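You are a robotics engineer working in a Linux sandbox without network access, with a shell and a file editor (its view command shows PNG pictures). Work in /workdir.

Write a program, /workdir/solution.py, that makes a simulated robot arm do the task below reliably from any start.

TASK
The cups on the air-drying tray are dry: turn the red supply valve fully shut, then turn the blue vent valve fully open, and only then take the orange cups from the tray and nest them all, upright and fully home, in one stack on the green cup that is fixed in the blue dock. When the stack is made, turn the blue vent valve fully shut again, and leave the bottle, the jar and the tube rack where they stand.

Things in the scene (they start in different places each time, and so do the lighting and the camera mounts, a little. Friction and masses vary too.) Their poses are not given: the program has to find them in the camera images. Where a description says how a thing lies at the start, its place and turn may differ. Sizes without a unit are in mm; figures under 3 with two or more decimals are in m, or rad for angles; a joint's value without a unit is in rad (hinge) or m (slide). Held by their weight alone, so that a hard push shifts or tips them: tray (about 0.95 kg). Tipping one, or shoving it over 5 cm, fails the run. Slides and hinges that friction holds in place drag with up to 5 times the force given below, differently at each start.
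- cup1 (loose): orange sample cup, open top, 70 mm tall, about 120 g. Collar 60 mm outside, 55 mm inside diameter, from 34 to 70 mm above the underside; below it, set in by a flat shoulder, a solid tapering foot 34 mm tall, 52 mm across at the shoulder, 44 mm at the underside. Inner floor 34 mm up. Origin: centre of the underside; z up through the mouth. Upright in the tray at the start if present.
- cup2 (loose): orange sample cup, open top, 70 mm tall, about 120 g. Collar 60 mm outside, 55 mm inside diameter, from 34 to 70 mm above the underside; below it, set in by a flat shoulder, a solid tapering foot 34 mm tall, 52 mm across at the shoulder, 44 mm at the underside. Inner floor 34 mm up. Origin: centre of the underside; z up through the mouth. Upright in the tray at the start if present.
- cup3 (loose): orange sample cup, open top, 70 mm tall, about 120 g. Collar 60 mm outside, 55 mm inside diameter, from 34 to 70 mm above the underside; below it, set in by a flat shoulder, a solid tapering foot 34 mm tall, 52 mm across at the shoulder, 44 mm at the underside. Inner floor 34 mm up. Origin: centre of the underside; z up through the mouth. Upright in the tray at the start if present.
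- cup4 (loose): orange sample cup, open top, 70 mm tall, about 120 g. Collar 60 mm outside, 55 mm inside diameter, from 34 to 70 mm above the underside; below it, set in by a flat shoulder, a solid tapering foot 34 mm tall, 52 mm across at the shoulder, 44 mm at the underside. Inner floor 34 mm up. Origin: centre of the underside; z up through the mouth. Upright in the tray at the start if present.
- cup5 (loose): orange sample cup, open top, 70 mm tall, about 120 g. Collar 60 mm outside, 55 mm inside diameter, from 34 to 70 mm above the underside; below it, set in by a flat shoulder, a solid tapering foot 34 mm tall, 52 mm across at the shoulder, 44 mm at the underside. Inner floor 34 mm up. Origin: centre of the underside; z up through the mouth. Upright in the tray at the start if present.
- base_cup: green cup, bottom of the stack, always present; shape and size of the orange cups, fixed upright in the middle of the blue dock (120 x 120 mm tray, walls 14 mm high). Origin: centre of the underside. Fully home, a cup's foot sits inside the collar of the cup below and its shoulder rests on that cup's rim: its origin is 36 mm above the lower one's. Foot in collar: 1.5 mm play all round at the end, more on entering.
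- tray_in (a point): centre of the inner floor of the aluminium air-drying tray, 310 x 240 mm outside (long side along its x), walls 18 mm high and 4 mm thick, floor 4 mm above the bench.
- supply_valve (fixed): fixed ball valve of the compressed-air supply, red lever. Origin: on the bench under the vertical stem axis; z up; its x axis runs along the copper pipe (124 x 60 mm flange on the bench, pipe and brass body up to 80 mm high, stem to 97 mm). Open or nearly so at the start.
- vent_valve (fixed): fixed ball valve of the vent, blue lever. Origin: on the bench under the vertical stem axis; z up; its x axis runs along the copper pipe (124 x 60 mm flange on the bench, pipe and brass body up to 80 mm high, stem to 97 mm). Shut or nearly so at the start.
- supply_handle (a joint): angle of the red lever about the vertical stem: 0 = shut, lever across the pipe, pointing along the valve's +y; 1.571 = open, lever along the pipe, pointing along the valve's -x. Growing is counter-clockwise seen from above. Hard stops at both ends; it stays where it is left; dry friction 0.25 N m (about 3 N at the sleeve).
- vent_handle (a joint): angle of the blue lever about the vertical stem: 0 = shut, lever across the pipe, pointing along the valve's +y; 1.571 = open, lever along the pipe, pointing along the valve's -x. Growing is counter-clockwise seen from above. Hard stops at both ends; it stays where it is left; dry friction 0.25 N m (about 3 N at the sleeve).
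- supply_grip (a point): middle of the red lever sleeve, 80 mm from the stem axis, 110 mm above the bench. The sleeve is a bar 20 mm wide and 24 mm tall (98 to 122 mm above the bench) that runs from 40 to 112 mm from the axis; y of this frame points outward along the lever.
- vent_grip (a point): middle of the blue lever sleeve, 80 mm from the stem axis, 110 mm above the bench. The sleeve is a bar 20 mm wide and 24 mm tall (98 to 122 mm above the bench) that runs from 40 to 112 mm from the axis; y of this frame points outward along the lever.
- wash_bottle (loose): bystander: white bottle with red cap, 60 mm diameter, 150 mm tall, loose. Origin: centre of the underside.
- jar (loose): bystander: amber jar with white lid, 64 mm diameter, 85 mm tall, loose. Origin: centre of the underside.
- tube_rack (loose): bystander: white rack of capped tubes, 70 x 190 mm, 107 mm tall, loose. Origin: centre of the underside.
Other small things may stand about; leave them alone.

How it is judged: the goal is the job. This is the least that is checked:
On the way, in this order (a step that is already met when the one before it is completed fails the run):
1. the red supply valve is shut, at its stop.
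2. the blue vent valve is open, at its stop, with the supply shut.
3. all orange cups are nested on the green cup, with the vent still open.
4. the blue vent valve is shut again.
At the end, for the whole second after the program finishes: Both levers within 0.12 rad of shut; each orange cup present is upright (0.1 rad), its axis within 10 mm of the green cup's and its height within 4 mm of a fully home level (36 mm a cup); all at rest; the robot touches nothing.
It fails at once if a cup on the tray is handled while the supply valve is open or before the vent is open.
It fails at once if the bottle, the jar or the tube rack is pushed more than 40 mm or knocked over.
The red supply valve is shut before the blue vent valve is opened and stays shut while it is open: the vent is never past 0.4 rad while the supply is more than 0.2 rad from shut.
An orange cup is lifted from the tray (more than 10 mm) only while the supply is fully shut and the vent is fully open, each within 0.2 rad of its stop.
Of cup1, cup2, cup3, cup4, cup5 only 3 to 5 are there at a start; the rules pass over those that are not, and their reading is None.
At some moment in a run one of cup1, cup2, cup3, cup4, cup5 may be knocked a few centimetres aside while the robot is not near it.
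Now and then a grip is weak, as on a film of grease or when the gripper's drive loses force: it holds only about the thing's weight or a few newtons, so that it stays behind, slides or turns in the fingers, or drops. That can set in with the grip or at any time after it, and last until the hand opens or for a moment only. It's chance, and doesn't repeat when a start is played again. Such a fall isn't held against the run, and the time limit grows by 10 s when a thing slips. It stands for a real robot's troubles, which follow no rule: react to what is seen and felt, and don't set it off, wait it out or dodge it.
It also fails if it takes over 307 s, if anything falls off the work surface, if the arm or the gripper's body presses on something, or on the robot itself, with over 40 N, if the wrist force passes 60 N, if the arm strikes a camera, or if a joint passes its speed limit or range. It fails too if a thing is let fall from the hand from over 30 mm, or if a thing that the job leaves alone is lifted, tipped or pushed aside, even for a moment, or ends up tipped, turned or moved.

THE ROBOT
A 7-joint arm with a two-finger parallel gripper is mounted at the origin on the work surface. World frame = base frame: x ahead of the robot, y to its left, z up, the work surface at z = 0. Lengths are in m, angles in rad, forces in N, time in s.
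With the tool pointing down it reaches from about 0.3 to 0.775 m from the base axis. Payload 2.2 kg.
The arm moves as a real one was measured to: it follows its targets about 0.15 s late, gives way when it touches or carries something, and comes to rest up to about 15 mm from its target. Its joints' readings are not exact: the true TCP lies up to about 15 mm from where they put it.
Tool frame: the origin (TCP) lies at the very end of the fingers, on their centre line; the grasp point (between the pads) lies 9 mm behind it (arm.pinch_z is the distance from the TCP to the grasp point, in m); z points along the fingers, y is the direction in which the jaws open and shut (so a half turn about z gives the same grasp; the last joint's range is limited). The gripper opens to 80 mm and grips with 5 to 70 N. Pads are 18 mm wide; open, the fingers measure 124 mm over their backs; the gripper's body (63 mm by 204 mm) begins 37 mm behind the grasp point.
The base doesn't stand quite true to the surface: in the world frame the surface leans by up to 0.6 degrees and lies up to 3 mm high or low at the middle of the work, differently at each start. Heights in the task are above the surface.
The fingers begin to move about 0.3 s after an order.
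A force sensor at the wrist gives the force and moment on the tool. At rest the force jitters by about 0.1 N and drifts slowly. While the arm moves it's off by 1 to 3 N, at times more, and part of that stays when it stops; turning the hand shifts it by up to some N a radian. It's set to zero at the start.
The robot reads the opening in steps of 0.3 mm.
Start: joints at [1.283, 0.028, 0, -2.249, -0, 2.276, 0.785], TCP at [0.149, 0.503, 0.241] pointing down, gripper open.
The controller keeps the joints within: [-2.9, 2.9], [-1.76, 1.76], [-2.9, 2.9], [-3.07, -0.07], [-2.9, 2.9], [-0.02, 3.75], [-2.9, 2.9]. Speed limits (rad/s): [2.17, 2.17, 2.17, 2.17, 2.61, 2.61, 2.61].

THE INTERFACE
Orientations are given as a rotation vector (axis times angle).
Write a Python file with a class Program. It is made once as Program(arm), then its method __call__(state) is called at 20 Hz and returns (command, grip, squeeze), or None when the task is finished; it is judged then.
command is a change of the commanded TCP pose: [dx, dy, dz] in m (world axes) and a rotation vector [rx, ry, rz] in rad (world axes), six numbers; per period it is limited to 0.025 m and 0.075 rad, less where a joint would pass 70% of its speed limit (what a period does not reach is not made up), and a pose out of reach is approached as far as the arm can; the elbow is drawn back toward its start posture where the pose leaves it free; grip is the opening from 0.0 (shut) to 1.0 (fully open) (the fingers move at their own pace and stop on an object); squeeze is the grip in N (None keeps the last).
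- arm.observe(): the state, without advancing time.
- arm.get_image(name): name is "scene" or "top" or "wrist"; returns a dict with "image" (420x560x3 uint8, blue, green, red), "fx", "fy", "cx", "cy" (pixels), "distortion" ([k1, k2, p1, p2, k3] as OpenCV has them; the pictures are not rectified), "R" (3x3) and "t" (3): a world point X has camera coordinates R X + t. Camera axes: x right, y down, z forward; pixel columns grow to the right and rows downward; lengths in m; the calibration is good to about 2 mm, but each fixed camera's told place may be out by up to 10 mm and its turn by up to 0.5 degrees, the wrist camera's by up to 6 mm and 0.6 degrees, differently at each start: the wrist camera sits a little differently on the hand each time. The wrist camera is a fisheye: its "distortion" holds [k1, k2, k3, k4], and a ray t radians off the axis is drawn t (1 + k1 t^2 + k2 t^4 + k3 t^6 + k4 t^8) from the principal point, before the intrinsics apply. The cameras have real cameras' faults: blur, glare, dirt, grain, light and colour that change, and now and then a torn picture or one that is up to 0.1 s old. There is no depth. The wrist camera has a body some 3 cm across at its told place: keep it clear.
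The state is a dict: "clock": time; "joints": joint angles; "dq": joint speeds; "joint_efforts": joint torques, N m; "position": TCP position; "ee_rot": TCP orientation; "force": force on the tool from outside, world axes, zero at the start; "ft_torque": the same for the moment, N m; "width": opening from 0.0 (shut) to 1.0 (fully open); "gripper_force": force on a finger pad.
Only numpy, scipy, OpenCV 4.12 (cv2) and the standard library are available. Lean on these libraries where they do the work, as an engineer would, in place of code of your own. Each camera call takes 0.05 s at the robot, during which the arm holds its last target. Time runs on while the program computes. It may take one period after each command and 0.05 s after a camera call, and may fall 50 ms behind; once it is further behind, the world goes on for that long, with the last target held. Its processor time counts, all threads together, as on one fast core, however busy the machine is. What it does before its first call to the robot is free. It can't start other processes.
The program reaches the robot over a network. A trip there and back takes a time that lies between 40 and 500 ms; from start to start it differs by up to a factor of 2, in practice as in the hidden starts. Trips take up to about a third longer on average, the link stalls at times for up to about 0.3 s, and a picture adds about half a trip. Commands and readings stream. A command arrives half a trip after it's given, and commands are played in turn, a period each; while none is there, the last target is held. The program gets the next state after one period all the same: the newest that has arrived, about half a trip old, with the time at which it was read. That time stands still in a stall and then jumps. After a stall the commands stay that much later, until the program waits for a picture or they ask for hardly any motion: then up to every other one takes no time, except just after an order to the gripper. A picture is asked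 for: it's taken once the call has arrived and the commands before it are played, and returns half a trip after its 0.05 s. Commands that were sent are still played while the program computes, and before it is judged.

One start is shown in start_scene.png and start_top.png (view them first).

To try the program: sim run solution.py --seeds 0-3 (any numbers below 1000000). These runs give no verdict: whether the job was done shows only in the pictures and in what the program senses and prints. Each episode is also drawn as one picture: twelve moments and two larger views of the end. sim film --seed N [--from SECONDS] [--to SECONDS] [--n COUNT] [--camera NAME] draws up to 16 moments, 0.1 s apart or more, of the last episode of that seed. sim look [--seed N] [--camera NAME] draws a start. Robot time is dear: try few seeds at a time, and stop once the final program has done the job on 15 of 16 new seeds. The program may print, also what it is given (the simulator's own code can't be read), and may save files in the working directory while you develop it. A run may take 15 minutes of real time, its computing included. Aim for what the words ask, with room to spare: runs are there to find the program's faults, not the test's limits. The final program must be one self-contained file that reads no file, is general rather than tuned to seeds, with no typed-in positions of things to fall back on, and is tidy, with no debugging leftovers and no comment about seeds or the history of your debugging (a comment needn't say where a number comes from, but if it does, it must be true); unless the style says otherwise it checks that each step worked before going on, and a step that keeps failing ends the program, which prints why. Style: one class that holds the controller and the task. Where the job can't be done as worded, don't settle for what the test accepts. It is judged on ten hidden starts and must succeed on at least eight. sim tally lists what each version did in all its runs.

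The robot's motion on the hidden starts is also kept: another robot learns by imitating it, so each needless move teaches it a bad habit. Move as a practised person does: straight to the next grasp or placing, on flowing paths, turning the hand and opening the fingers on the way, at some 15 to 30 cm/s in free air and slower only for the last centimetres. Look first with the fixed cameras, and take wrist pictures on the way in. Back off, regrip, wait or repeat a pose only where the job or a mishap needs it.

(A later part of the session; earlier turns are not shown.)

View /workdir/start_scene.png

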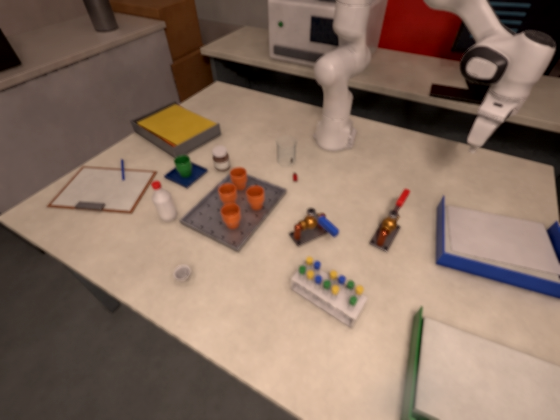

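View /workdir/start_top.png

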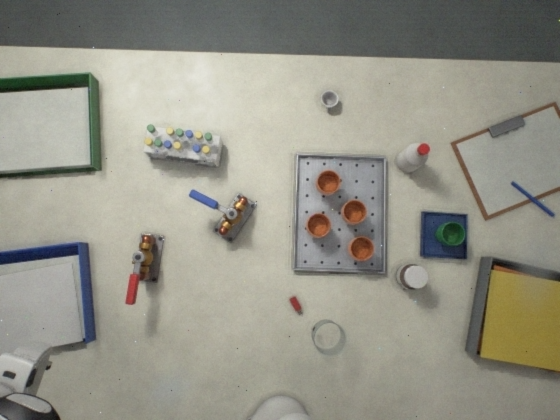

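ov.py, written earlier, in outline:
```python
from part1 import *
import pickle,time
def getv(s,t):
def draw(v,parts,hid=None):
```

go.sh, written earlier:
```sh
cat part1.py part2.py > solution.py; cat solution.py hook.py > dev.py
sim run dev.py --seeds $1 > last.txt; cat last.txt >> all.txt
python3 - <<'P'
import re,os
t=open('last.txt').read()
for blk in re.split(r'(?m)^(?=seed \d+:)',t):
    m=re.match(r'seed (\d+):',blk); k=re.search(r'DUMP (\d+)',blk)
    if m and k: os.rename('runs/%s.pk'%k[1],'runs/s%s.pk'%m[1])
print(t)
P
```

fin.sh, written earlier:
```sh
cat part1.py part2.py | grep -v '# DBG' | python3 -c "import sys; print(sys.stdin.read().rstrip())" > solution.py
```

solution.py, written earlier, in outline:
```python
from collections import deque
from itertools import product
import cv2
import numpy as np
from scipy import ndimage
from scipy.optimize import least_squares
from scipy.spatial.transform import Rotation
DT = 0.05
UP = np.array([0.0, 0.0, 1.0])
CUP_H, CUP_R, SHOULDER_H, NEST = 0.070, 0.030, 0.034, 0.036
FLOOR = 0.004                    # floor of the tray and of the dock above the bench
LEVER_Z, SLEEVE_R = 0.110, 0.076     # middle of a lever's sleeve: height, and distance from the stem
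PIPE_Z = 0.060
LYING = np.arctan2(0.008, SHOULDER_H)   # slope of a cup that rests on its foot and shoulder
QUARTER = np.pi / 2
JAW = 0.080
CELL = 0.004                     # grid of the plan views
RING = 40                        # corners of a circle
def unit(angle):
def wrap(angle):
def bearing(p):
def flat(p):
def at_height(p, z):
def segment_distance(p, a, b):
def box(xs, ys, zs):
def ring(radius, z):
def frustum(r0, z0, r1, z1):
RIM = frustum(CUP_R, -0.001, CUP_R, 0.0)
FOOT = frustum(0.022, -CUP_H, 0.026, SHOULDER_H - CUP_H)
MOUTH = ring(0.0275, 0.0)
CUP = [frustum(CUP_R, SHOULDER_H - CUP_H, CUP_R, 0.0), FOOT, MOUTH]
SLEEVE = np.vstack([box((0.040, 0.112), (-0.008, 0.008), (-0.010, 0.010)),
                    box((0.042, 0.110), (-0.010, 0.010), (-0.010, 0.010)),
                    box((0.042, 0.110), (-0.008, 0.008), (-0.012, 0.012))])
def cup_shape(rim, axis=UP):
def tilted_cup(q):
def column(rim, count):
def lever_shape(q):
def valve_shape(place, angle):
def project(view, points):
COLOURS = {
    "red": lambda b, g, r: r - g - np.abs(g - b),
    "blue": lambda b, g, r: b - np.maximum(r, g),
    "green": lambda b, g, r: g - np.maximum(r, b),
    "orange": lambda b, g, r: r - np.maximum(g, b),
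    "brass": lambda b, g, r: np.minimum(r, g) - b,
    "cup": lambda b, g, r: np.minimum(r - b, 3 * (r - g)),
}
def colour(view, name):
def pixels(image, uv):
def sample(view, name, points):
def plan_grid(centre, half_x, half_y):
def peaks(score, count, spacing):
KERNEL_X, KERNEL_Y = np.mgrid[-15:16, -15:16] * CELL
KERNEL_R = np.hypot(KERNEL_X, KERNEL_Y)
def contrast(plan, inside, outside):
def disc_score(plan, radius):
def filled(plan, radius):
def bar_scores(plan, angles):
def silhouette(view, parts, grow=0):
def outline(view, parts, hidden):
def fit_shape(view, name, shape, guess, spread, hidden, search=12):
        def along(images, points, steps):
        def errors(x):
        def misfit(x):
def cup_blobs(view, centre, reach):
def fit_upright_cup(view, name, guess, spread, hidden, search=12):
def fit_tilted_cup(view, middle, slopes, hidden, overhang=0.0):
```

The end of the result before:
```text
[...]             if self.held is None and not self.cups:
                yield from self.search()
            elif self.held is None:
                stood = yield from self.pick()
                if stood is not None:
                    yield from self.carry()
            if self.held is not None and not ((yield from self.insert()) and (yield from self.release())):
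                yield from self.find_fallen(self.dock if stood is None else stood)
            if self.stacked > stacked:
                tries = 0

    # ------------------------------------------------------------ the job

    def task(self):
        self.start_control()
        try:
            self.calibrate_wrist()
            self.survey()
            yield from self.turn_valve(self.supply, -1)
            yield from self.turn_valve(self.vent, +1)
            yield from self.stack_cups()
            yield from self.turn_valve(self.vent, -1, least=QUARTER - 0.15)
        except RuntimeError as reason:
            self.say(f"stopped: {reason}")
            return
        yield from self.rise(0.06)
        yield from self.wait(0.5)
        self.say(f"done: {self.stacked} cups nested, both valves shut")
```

```bash
cd /workdir && sim run solution.py --seeds 100-103 | tee -a final.txt
```

```text
seed 100: ran (66.12 s, 0.62 s of it while the program computed)
  peaks (forces smoothed over 0.04 s; joint_speed as a share of its limit): {'wrist_N': 17.44, 'joint_speed': 0.56}
  printed:
       0.6 s  5 cups on the tray
       8.0 s  supply valve shut: at its stop after 1.48 rad
      14.0 s  vent valve open: at its stop after 1.48 rad
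      22.0 s  cup 1 is nested
      30.1 s  cup 2 is nested
      38.4 s  cup 3 is nested
      47.0 s  cup 4 is nested
      56.2 s  cup 5 is nested
      63.9 s  vent valve shut: at its stop after 1.57 rad
      64.7 s  done: 5 cups nested, both valves shut
seed 101: ran (57.02 s, 0.57 s of it while the program computed)
  peaks (forces smoothed over 0.04 s; joint_speed as a share of its limit): {'wrist_N': 22.64, 'joint_speed': 0.56}
  printed:
       0.6 s  4 cups on the tray
       7.8 s  supply valve shut: at its stop after 1.41 rad
      13.9 s  vent valve open: at its stop after 1.52 rad
      22.1 s  cup 1 is nested
      30.6 s  cup 2 is nested
      38.4 s  cup 3 is nested
      47.0 s  cup 4 is nested
      54.7 s  vent valve shut: at its stop after 1.57 rad
      55.6 s  done: 4 cups nested, both valves shut
seed 102: ran (75.04 s, 1.79 s of it while the program computed)
  peaks (forces smoothed over 0.04 s; joint_speed as a share of its limit): {'wrist_N': 19.55, 'joint_speed': 0.57}
  printed:
       0.6 s  5 cups on the tray
       8.5 s  supply valve shut: at its stop after 1.34 rad
      14.9 s  vent valve open: at its stop after 1.55 rad
      23.8 s  cup 1 is nested
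      31.9 s  cup 2 is nested
      39.4 s  the cup is not home; looking again
      41.9 s  the cup is not home; looking again
      43.4 s  the cup is not home; looking again
      46.1 s  cup 3 is nested
      55.4 s  cup 4 is nested
      65.0 s  cup 5 is nested
      72.8 s  vent valve shut: at its stop after 1.56 rad
      73.6 s  done: 5 cups nested, both valves shut
seed 103: ran (56.91 s, 0.68 s of it while the program computed)
  peaks (forces smoothed over 0.04 s; joint_speed as a share of its limit): {'wrist_N': 16.51, 'joint_speed': 0.55}
  printed:
       0.5 s  4 cups on the tray
       7.5 s  supply valve shut: at its stop after 1.41 rad
      13.4 s  vent valve open: at its stop after 1.56 rad
      21.7 s  cup 1 is nested
      29.8 s  cup 2 is nested
      38.2 s  cup 3 is nested
      47.2 s  cup 4 is nested
      54.7 s  vent valve shut: at its stop after 1.57 rad
      55.5 s  done: 4 cups nested, both valves shut
seed 100 drawn, picture: /workdir/pics/film_48_100.png
seed 101 drawn, picture: /workdir/pics/film_48_101.png
seed 102 drawn, picture: /workdir/pics/film_48_102.png
seed 103 drawn, picture: /workdir/pics/film_48_103.png
4 run
```

View /workdir/pics/film_48_102.png

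```bash
cd /workdir && sim film --seed 102 --from 36 --to 46 --n 16 --camera wrist
```

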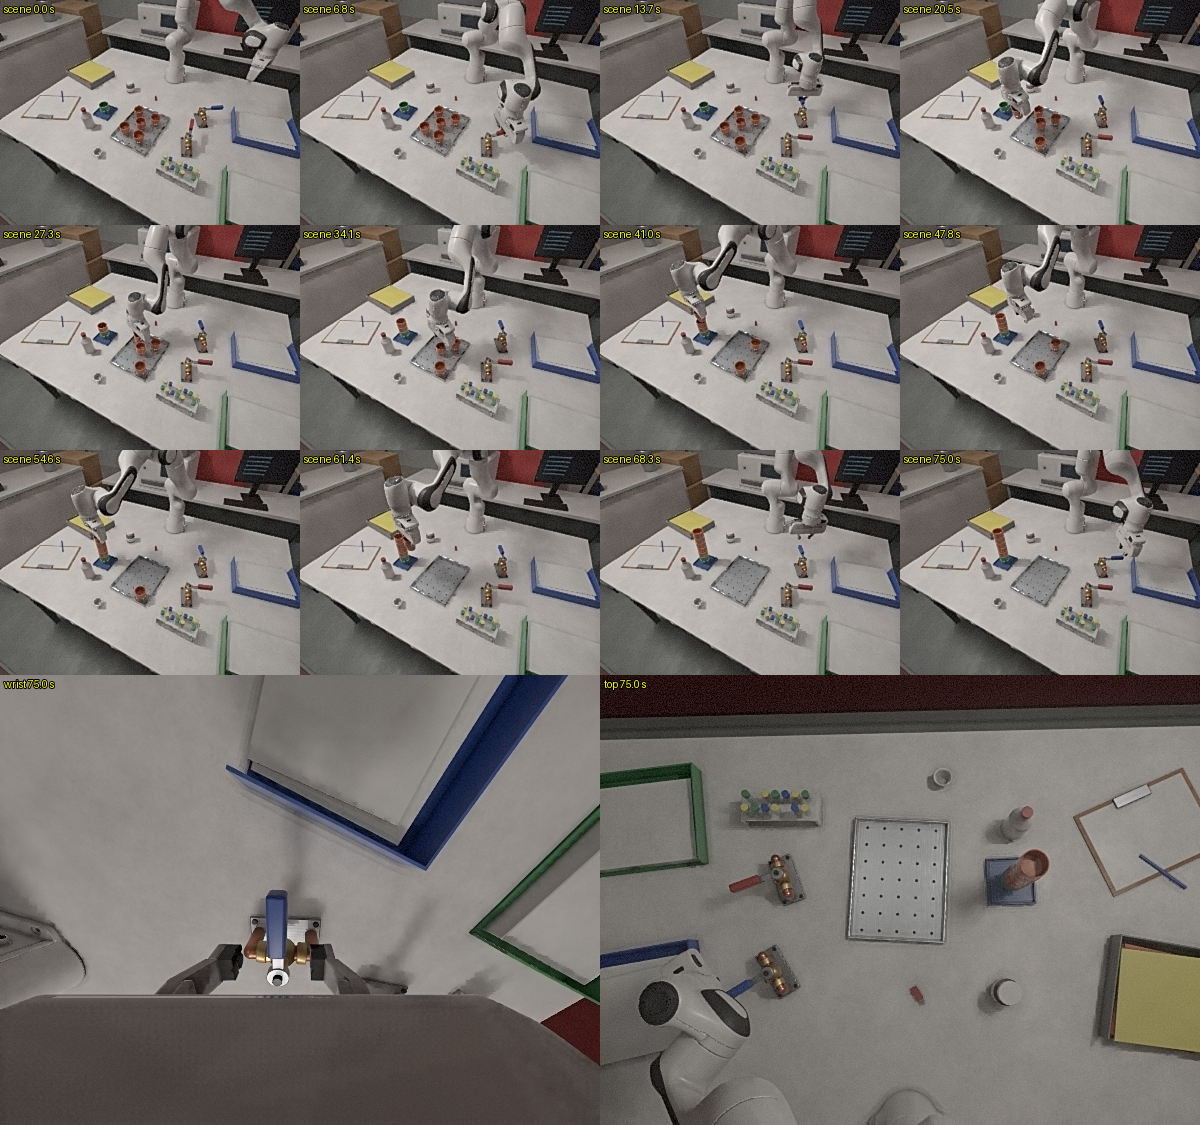

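```text
picture: /workdir/pics/part_1_102.png
```

View /workdir/pics/part_1_102.png

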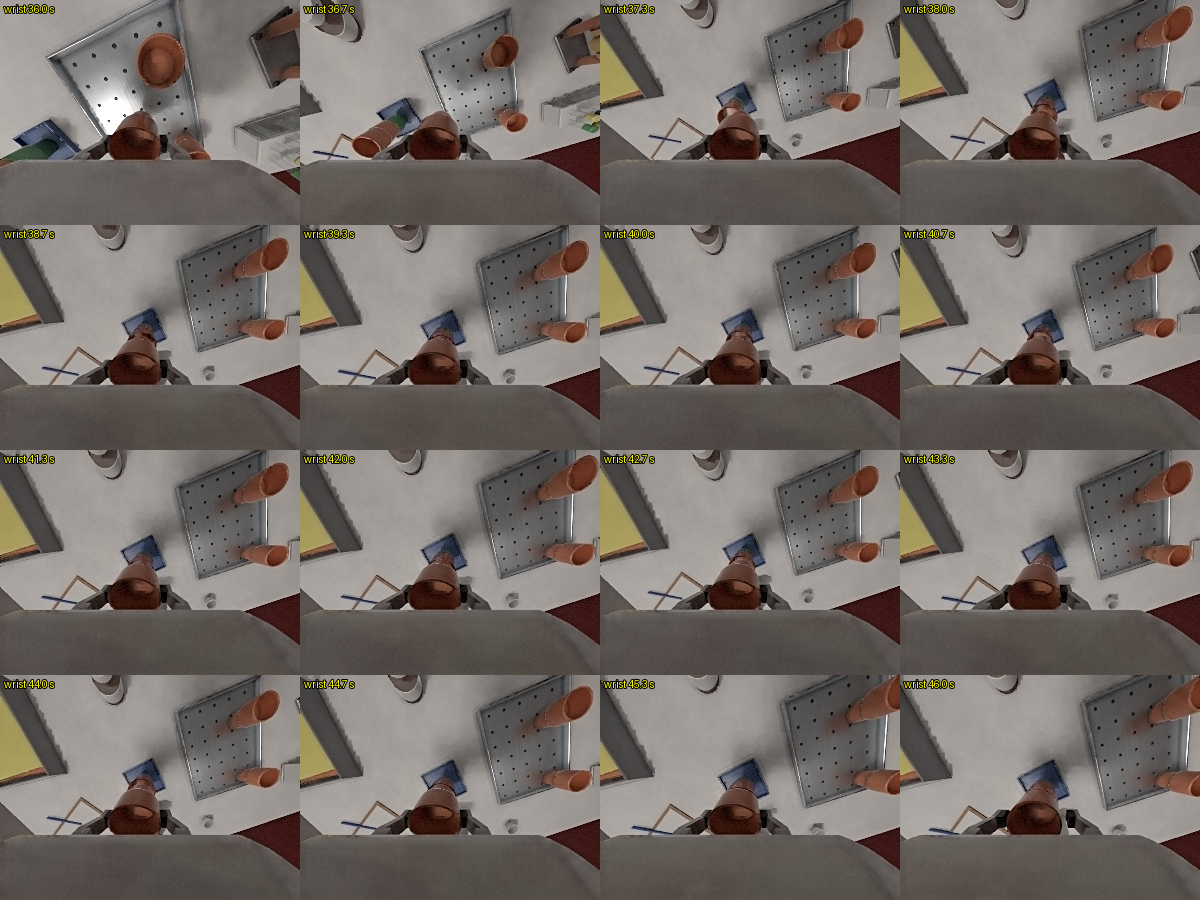

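```bash
cd /workdir && bash go.sh 102 "" | grep -v "enter off"
```

```text
seed 102: ran (76.21 s, 1.57 s of it while the program computed)
  peaks (forces smoothed over 0.04 s; joint_speed as a share of its limit): {'wrist_N': 19.01, 'joint_speed': 0.56}
  printed:
       0.6 s  5 cups on the tray
       3.6 s  lever fit [0.607  0.2855 0.1083 3.2901] [ 0.0022 -0.0157 -0.0017] 1.00
       7.1 s  turned 1.34 drag 7.2 23.0 felt True r 0.089
       8.2 s  after: [-0.0061 -0.006  -0.0013] 1.896 hand 1.952 share 0.53
       8.2 s  supply valve shut: at its stop after 1.39 rad
      10.1 s  lever fit [0.37   0.3082 0.1112 2.0989] [-0.0002  0.0017  0.0029] 1.00
      13.7 s  turned 1.50 drag 5.0 20.9 felt True r 0.083
      14.6 s  after: [ 0.0028  0.0048 -0.0011] 3.641 hand 3.602 share 1.00
      14.6 s  vent valve open: at its stop after 1.54 rad
      17.6 s  cup fit [ 0.6684 -0.0688  0.0785] [-0.0076  0.0012  0.0033] 0.47
      17.6 s  lying fit [ 0.693  -0.0422  0.0304] [0.11 0.99 0.05] 0.42
      18.1 s  cup fit [ 0.6788 -0.074   0.0645] [ 0.0028 -0.004  -0.0107] 0.46
      18.1 s  lying fit [ 0.6959 -0.112   0.0296] [-0.03 -0.99  0.14] 0.44
      18.6 s  cup fit [ 0.6712 -0.0692  0.075 ] [-0.0048  0.0008 -0.0002] 0.49
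      18.6 s  lying fit [ 0.6934 -0.1129  0.033 ] [-0.04 -0.98  0.2 ] 0.41
      20.2 s  grip 0.0604 force 30.2
      22.3 s  held [ 0.0007  0.     -0.0233 -0.0032] -> [ 0.0019 -0.0006 -0.0226  0.0046] 0.53
      22.3 s  stack fit [ 0.5833 -0.2892  0.0753] [-0.0039 -0.004   0.0003] 0.70
      23.8 s  seat depth 0.0367 off [-0.0011  0.002   0.001 ] force [-2.4  2.6  3.8]
      24.6 s  placed fit [-0.0032  0.0038 -0.0003] 0.81
      24.6 s  cup 1 is nested
      26.5 s  cup fit [ 0.5181 -0.0603  0.0747] [-0.0052  0.0009 -0.0003] 0.83
      27.9 s  grip 0.0601 force 30.0
      30.0 s  held [ 0.0014  0.     -0.0234  0.002 ] -> [ 0.0005 -0.0004 -0.0231  0.0028] 0.50
      30.0 s  stack fit [ 0.5771 -0.2859  0.1109] [-0.003  -0.0005 -0.0001] 0.61
      31.9 s  seat depth 0.0338 off [-0.      0.0001  0.001 ] force [-3.5  2.  17.3]
      32.6 s  placed fit [-0.0002 -0.0002  0.0003] 0.69
      32.6 s  cup 2 is nested
      34.8 s  cup fit [ 0.5992 -0.0014  0.0759] [ 0.0011 -0.0011  0.0012] 0.83
      36.2 s  grip 0.0595 force 29.9
      37.0 s  the cup is out of the fingers
      39.1 s  cup fit [ 0.6037 -0.0037  0.0778] [0.0205 0.0096 0.0019] 0.85
      40.7 s  grip 0.0595 force 30.0
      43.1 s  held [-0.0018  0.     -0.0233  0.0006] -> [-0.0037 -0.0004 -0.022   0.0003] 0.55
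      43.1 s  stack fit [ 0.5771 -0.2856  0.1472] [-0.0029  0.0001 -0.0001] 0.66
      45.1 s  seat depth 0.0337 off [0.0001 0.0006 0.001 ] force [-4.   0.1 13.9]
      45.9 s  placed fit [-0.0023  0.0014 -0.0029] 0.50
      45.9 s  the cup is out of the fingers
      47.1 s  placed fit [-0.0019 -0.0002  0.0011] 0.85
      47.1 s  cup 3 is nested
      49.6 s  cup fit [0.534  0.0625 0.0729] [ 0.0068 -0.0002 -0.0049] 0.81
      51.1 s  grip 0.0595 force 29.9
      53.7 s  held [ 0.0011  0.     -0.0241 -0.0013] -> [ 0.0056 -0.0001 -0.0251  0.0937] 0.64
      53.7 s  stack fit [ 0.5761 -0.2843  0.1843] [-0.0019  0.0016 -0.0001] 0.78
      55.6 s  seat depth 0.0350 off [0.0003 0.0016 0.001 ] force [-1.1 -0.6  5.6]
      56.4 s  placed fit [-0.0002  0.002  -0.0015] 0.85
      56.4 s  cup 4 is nested
      59.3 s  cup fit [0.7198 0.0603 0.0782] [-0.0062 -0.0022  0.0053] 0.79
      60.6 s  grip 0.0601 force 30.0
      63.4 s  held [ 0.0003  0.     -0.0234 -0.0056] -> [ 0.0029  0.     -0.022   0.0987] 0.71
      63.4 s  stack fit [ 0.5753 -0.2836  0.2188] [-0.0026  0.0003 -0.0001] 0.71
      65.2 s  seat depth 0.0331 off [0.0001 0.0013 0.001 ] force [-0.9 -0.6  3.4]
      66.0 s  placed fit [0.0003 0.001  0.0003] 0.85
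      66.0 s  cup 5 is nested
      69.5 s  lever fit [0.3739 0.3103 0.1042 3.6444] [ 0.0039  0.0022 -0.007 ] 1.00
      73.1 s  turned 1.52 drag 6.4 22.1 felt True r 0.090
      73.9 s  after: [-0.0048 -0.0049  0.0035] 2.081 hand 2.122 share 0.95
      73.9 s  vent valve shut: at its stop after 1.56 rad
      74.8 s  done: 5 cups nested, both valves shut
    DUMP 58654656
seed 102 drawn, picture: /workdir/pics/film_49_102.png
1 run
```

```bash
cd /workdir && cat > o7.py <<'P'
from ov import *
out=[]
for t in (17.6,22.3,30.0,43.1,45.9,53.7):
    v=getv(102,t)
    o=cv2.resize(v['image'],None,fx=2.5,fy=2.5)[400:860,470:930]
    p=cv2.cvtColor(cv2.resize(np.clip(colour(v,'cup')*500,0,255).astype(np.uint8),None,fx=2.5,fy=2.5)[400:860,470:930],8)
    out+=[o,p]; print(t,np.median(v['image'][40:330:6,60:500:6].reshape(-1,3),axis=0))
grid(out)
P
python3 o7.py
```

View /workdir/m.png

```text
17.6 [167. 172. 194.]
22.3 [187. 198. 215.]
30.0 [190. 203. 220.]
43.1 [190. 202. 221.]
45.9 [189. 197. 213.]
53.7 [189. 199. 216.]
```

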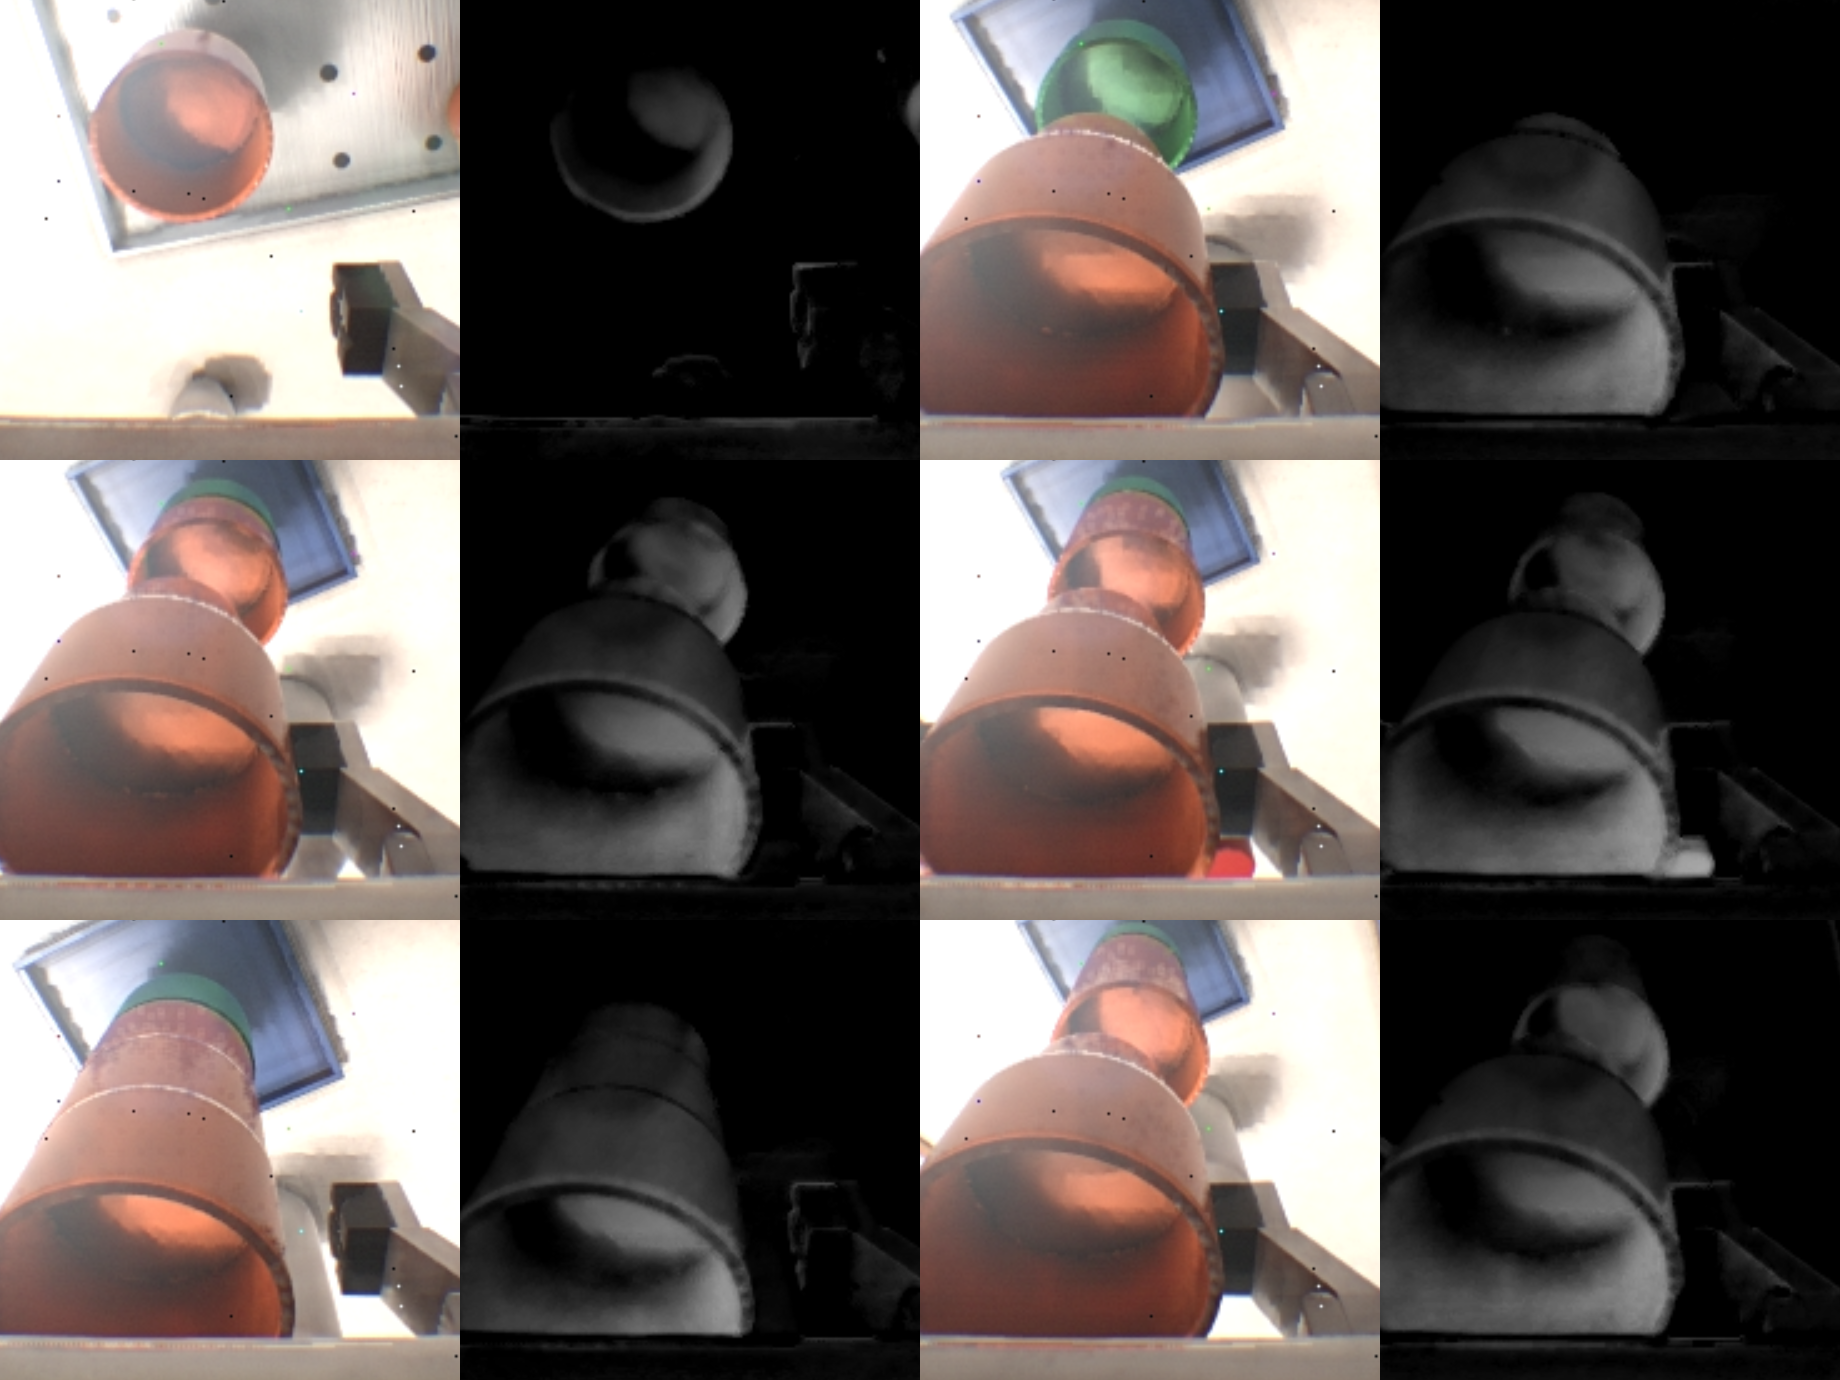

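```bash
cd /workdir && cat > ev.py <<'P'
import solution as S, pickle,glob,sys,time
from solution import *
np.set_printoptions(precision=1,suppress=True,linewidth=200,sign=' ')
cases=[]
for f in sorted(glob.glob('runs/s*.pk')):
    log,views=pickle.load(open(f,'rb')); s=f[6:-3]
    if s=='3': continue
    for n,c,v,i in views:
        if n!='wrist' or 'hand' not in v or i>=len(log) or i<30: continue
        st,g,p,bias,gap=log[i]; pos,R=v['hand']
        if R.apply(UP)[2]>-.99: continue
        hist=[l[4] for l in log[i-22:i]]
        if pos[1]<-.19 and gap==0 and .7<st['width']<.8: kind='held'
        elif pos[1]<-.19 and gap>.07 and min(hist)==0 and st['width']>.8 and max(l[0]['gripper_force'] for l in log[i-22:i])>20: kind='placed'
        elif gap>.07 and st['width']>.95 and .10<g[2]<.13 and min(hist)>.04 and pos[1]>-.2: kind='cup'
        elif .04<gap<.06 and pos[1]>.05: kind='lever' if min(hist)>0 else 'after'
        else: continue
        cases.append((s,c,kind,v,g))
def run(verbose=None):
  res={}
  for s,c,kind,v,g in cases:
    v=dict(v); pos,R=v['hand']; p=Program(None); p.dock=pos*[1,1,0]
    if kind=='cup':
        rim=g[:3]-.035*UP; b=cup_blobs(v,rim-.008*UP,.08); q,sh=S.fit_upright_cup(v,'cup',at_height(b[0],rim[2]),[.01,.01,.008],v['hidden']); e=(q-rim)*1e3
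        wrong=S.fit_tilted_cup(v,cup_blobs(v,rim-.044*UP,.08)[0],[LYING],v['hidden'])[2] if verbose=='w' else 0
    elif kind=='placed':
        rim=pos+.022*UP; n=int(round((rim[2]-.078)/NEST)); p.stacked=n-1; p.rim=rim-n*NEST*UP
        q,sh=p.fit_stack(v,n,v['hidden'],[.005]*3,16); e=(q-rim)*1e3
        p.rim=p.rim+NEST*UP*0; wrong=0
    elif kind=='held':
        rim=pos-.068*UP; n=max(int(round((rim[2]-.078)/NEST)),0); p.stacked=n; p.rim=rim-n*NEST*UP; p.held=np.array([0,0,-.0225,0.]); L=[]
        f=S.fit_shape
        def spy(*a,**k): r=f(*a,**k); L.append(r); return r
        S.fit_shape=spy; cup=p.fit_held(v,True); S.fit_shape=f; sh=L[0][1]; e=np.append(held_foot(p.held)-[0,0,.0475],p.held[3]/10)*1e3
        q,wrong=p.fit_stack(v,n,v['hidden']|silhouette(v,cup,3),[.01,.01,.003],22); e=np.append(e,(q-rim)[:2]*1e3)
    else:
        yaw=g[3]; best=(None,-1)
        for name in('red','blue'):
          for a in (yaw,yaw+np.pi):
            guess=[*(at_height(g,.108)-.085*unit(a)),a]
            r=S.fit_shape(v,name,lever_shape,guess,[.008,.008,.004,.15],v['hidden'],30)
            if r[1]>best[1]: best=(r[0]-guess,r[1])
        e=best[0]*[1e3,1e3,1e3,100]; sh=best[1]; wrong=0
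    res.setdefault(kind,[]).append((s,c,sh,wrong,e))
  return res
if __name__=='__main__':
    res=run('w' if 'w' in sys.argv else None); old=pickle.load(open('ev0.pk','rb')) if glob.glob('ev0.pk') else None
    if not old: pickle.dump(res,open('ev0.pk','wb')); old=res
    for k,R_ in res.items():
        f=lambda X,j:np.percentile([r[j] for r in X],[0,10,25,50,100])*100
        print(k,len(R_),'share',f(old[k],2),'>',f(R_,2),'other',f(old[k],3),'>',f(R_,3))
        for a,b in zip(old[k],R_):
            if b[2]<.65 or np.abs(a[4]-b[4]).max()>2.5: print('    ',a[0],'%.1f  %.2f>%.2f  %.2f>%.2f'%(a[1],a[2],b[2],a[3],b[3]),a[4],b[4])
P
bash fin.sh; rm -f ev0.pk; time python3 ev.py w
```

```text
lever 37 share [  72.5   85.3   91.7  100.   100. ] > [  72.5   85.3   91.7  100.   100. ] other [ 0.  0.  0.  0.  0.] > [ 0.  0.  0.  0.  0.]
after 33 share [  59.3   72.1   78.4   90.6  100. ] > [  59.3   72.1   78.4   90.6  100. ] other [ 0.  0.  0.  0.  0.] > [ 0.  0.  0.  0.  0.]
     1 8.0  0.59>0.59  0.00>0.00 [-12.4 -22.3   0.8  -4.2] [-12.4 -22.3   0.8  -4.2]
     102 8.2  0.62>0.62  0.00>0.00 [ 11.2 -16.7   3.6 -12. ] [ 11.2 -16.7   3.6 -12. ]
cup 53 share [  48.2   81.8   86.1   90.5  100. ] > [  48.2   81.8   86.1   90.5  100. ] other [ 40.   42.2  44.3  46.7  66.7] > [ 40.   42.2  44.3  46.7  66.7]
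     102 17.6  0.49>0.49  0.40>0.40 [-12.3   3.4   5.2] [-12.3   3.4   5.2]
     102 18.1  0.48>0.48  0.48>0.48 [-3.  -0.  -7.8] [-3.  -0.  -7.8]
     102 18.6  0.49>0.49  0.44>0.44 [-5.1  0.9 -4.8] [-5.1  0.9 -4.8]
held 48 share [  42.1   46.1   70.7   88.4  100. ] > [  42.1   46.1   70.7   88.4  100. ] other [  0.   23.3  50.8  58.3  88.2] > [  0.   23.3  50.8  58.3  88.2]
     102 22.3  0.52>0.52  0.58>0.58 [ 1.  -0.5  1.9  1.4 -3.5  5.1] [ 1.  -0.5  1.9  1.4 -3.5  5.1]
     102 30.0  0.45>0.45  0.50>0.50 [-4.3  0.1 -1.  12.1  2.3  5.8] [-4.3  0.1 -1.  12.1  2.3  5.8]
     102 43.1  0.47>0.47  0.51>0.51 [-7.9 -0.4  4.8  8.4  7.1  4.1] [-7.9 -0.4  4.8  8.4  7.1  4.1]
     102 53.7  0.62>0.62  0.56>0.56 [-0.9 -0.2 -1.5  8.7 -2.3  8.7] [-0.9 -0.2 -1.5  8.7 -2.3  8.7]
     102 63.4  0.45>0.45  0.60>0.60 [-4.   0.1 -1.1 11.  -2.8  7.3] [-4.   0.1 -1.1 11.  -2.8  7.3]
     6 40.0  0.43>0.43  0.63>0.63 [ 1.5 -0.5 10.3  2.7  1.5  5.9] [ 1.5 -0.5 10.3  2.7  1.5  5.9]
     6 48.6  0.45>0.45  0.84>0.84 [ 6.8 -0.1  6.2 -0.2 -1.3  9.1] [ 6.8 -0.1  6.2 -0.2 -1.3  9.1]
     6 57.0  0.51>0.51  0.53>0.53 [ 5.4 -0.6  7.4  1.2  3.8  4.1] [ 5.4 -0.6  7.4  1.2  3.8  4.1]
     7 24.6  0.52>0.52  0.59>0.59 [ 8.6 -0.9  6.4 -0.1 -1.1  3. ] [ 8.6 -0.9  6.4 -0.1 -1.1  3. ]
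     7 32.7  0.42>0.42  0.80>0.80 [ 6.6 -0.8  7.1  0.8  2.4  9.3] [ 6.6 -0.8  7.1  0.8  2.4  9.3]
placed 44 share [  25.9   75.9   83.5   92.3  100. ] > [  25.9   75.9   83.5   92.3  100. ] other [ 0.  0.  0.  0.  0.] > [ 0.  0.  0.  0.  0.]
     102 32.6  0.65>0.65  0.00>0.00 [ 1.5 -1.9  5.1] [ 1.5 -1.9  5.1]
     102 45.9  0.46>0.46  0.00>0.00 [ 1.2 -3.   2. ] [ 1.2 -3.   2. ]
     12 38.0  0.26>0.26  0.00>0.00 [-3.3 -9.4  2.6] [-3.3 -9.4  2.6]
     4 22.3  0.43>0.43  0.00>0.00 [ 7.3  8.4 -0.8] [ 7.3  8.4 -0.8]

real	0m34.038s
user	0m32.987s
sys	0m1.670s
```

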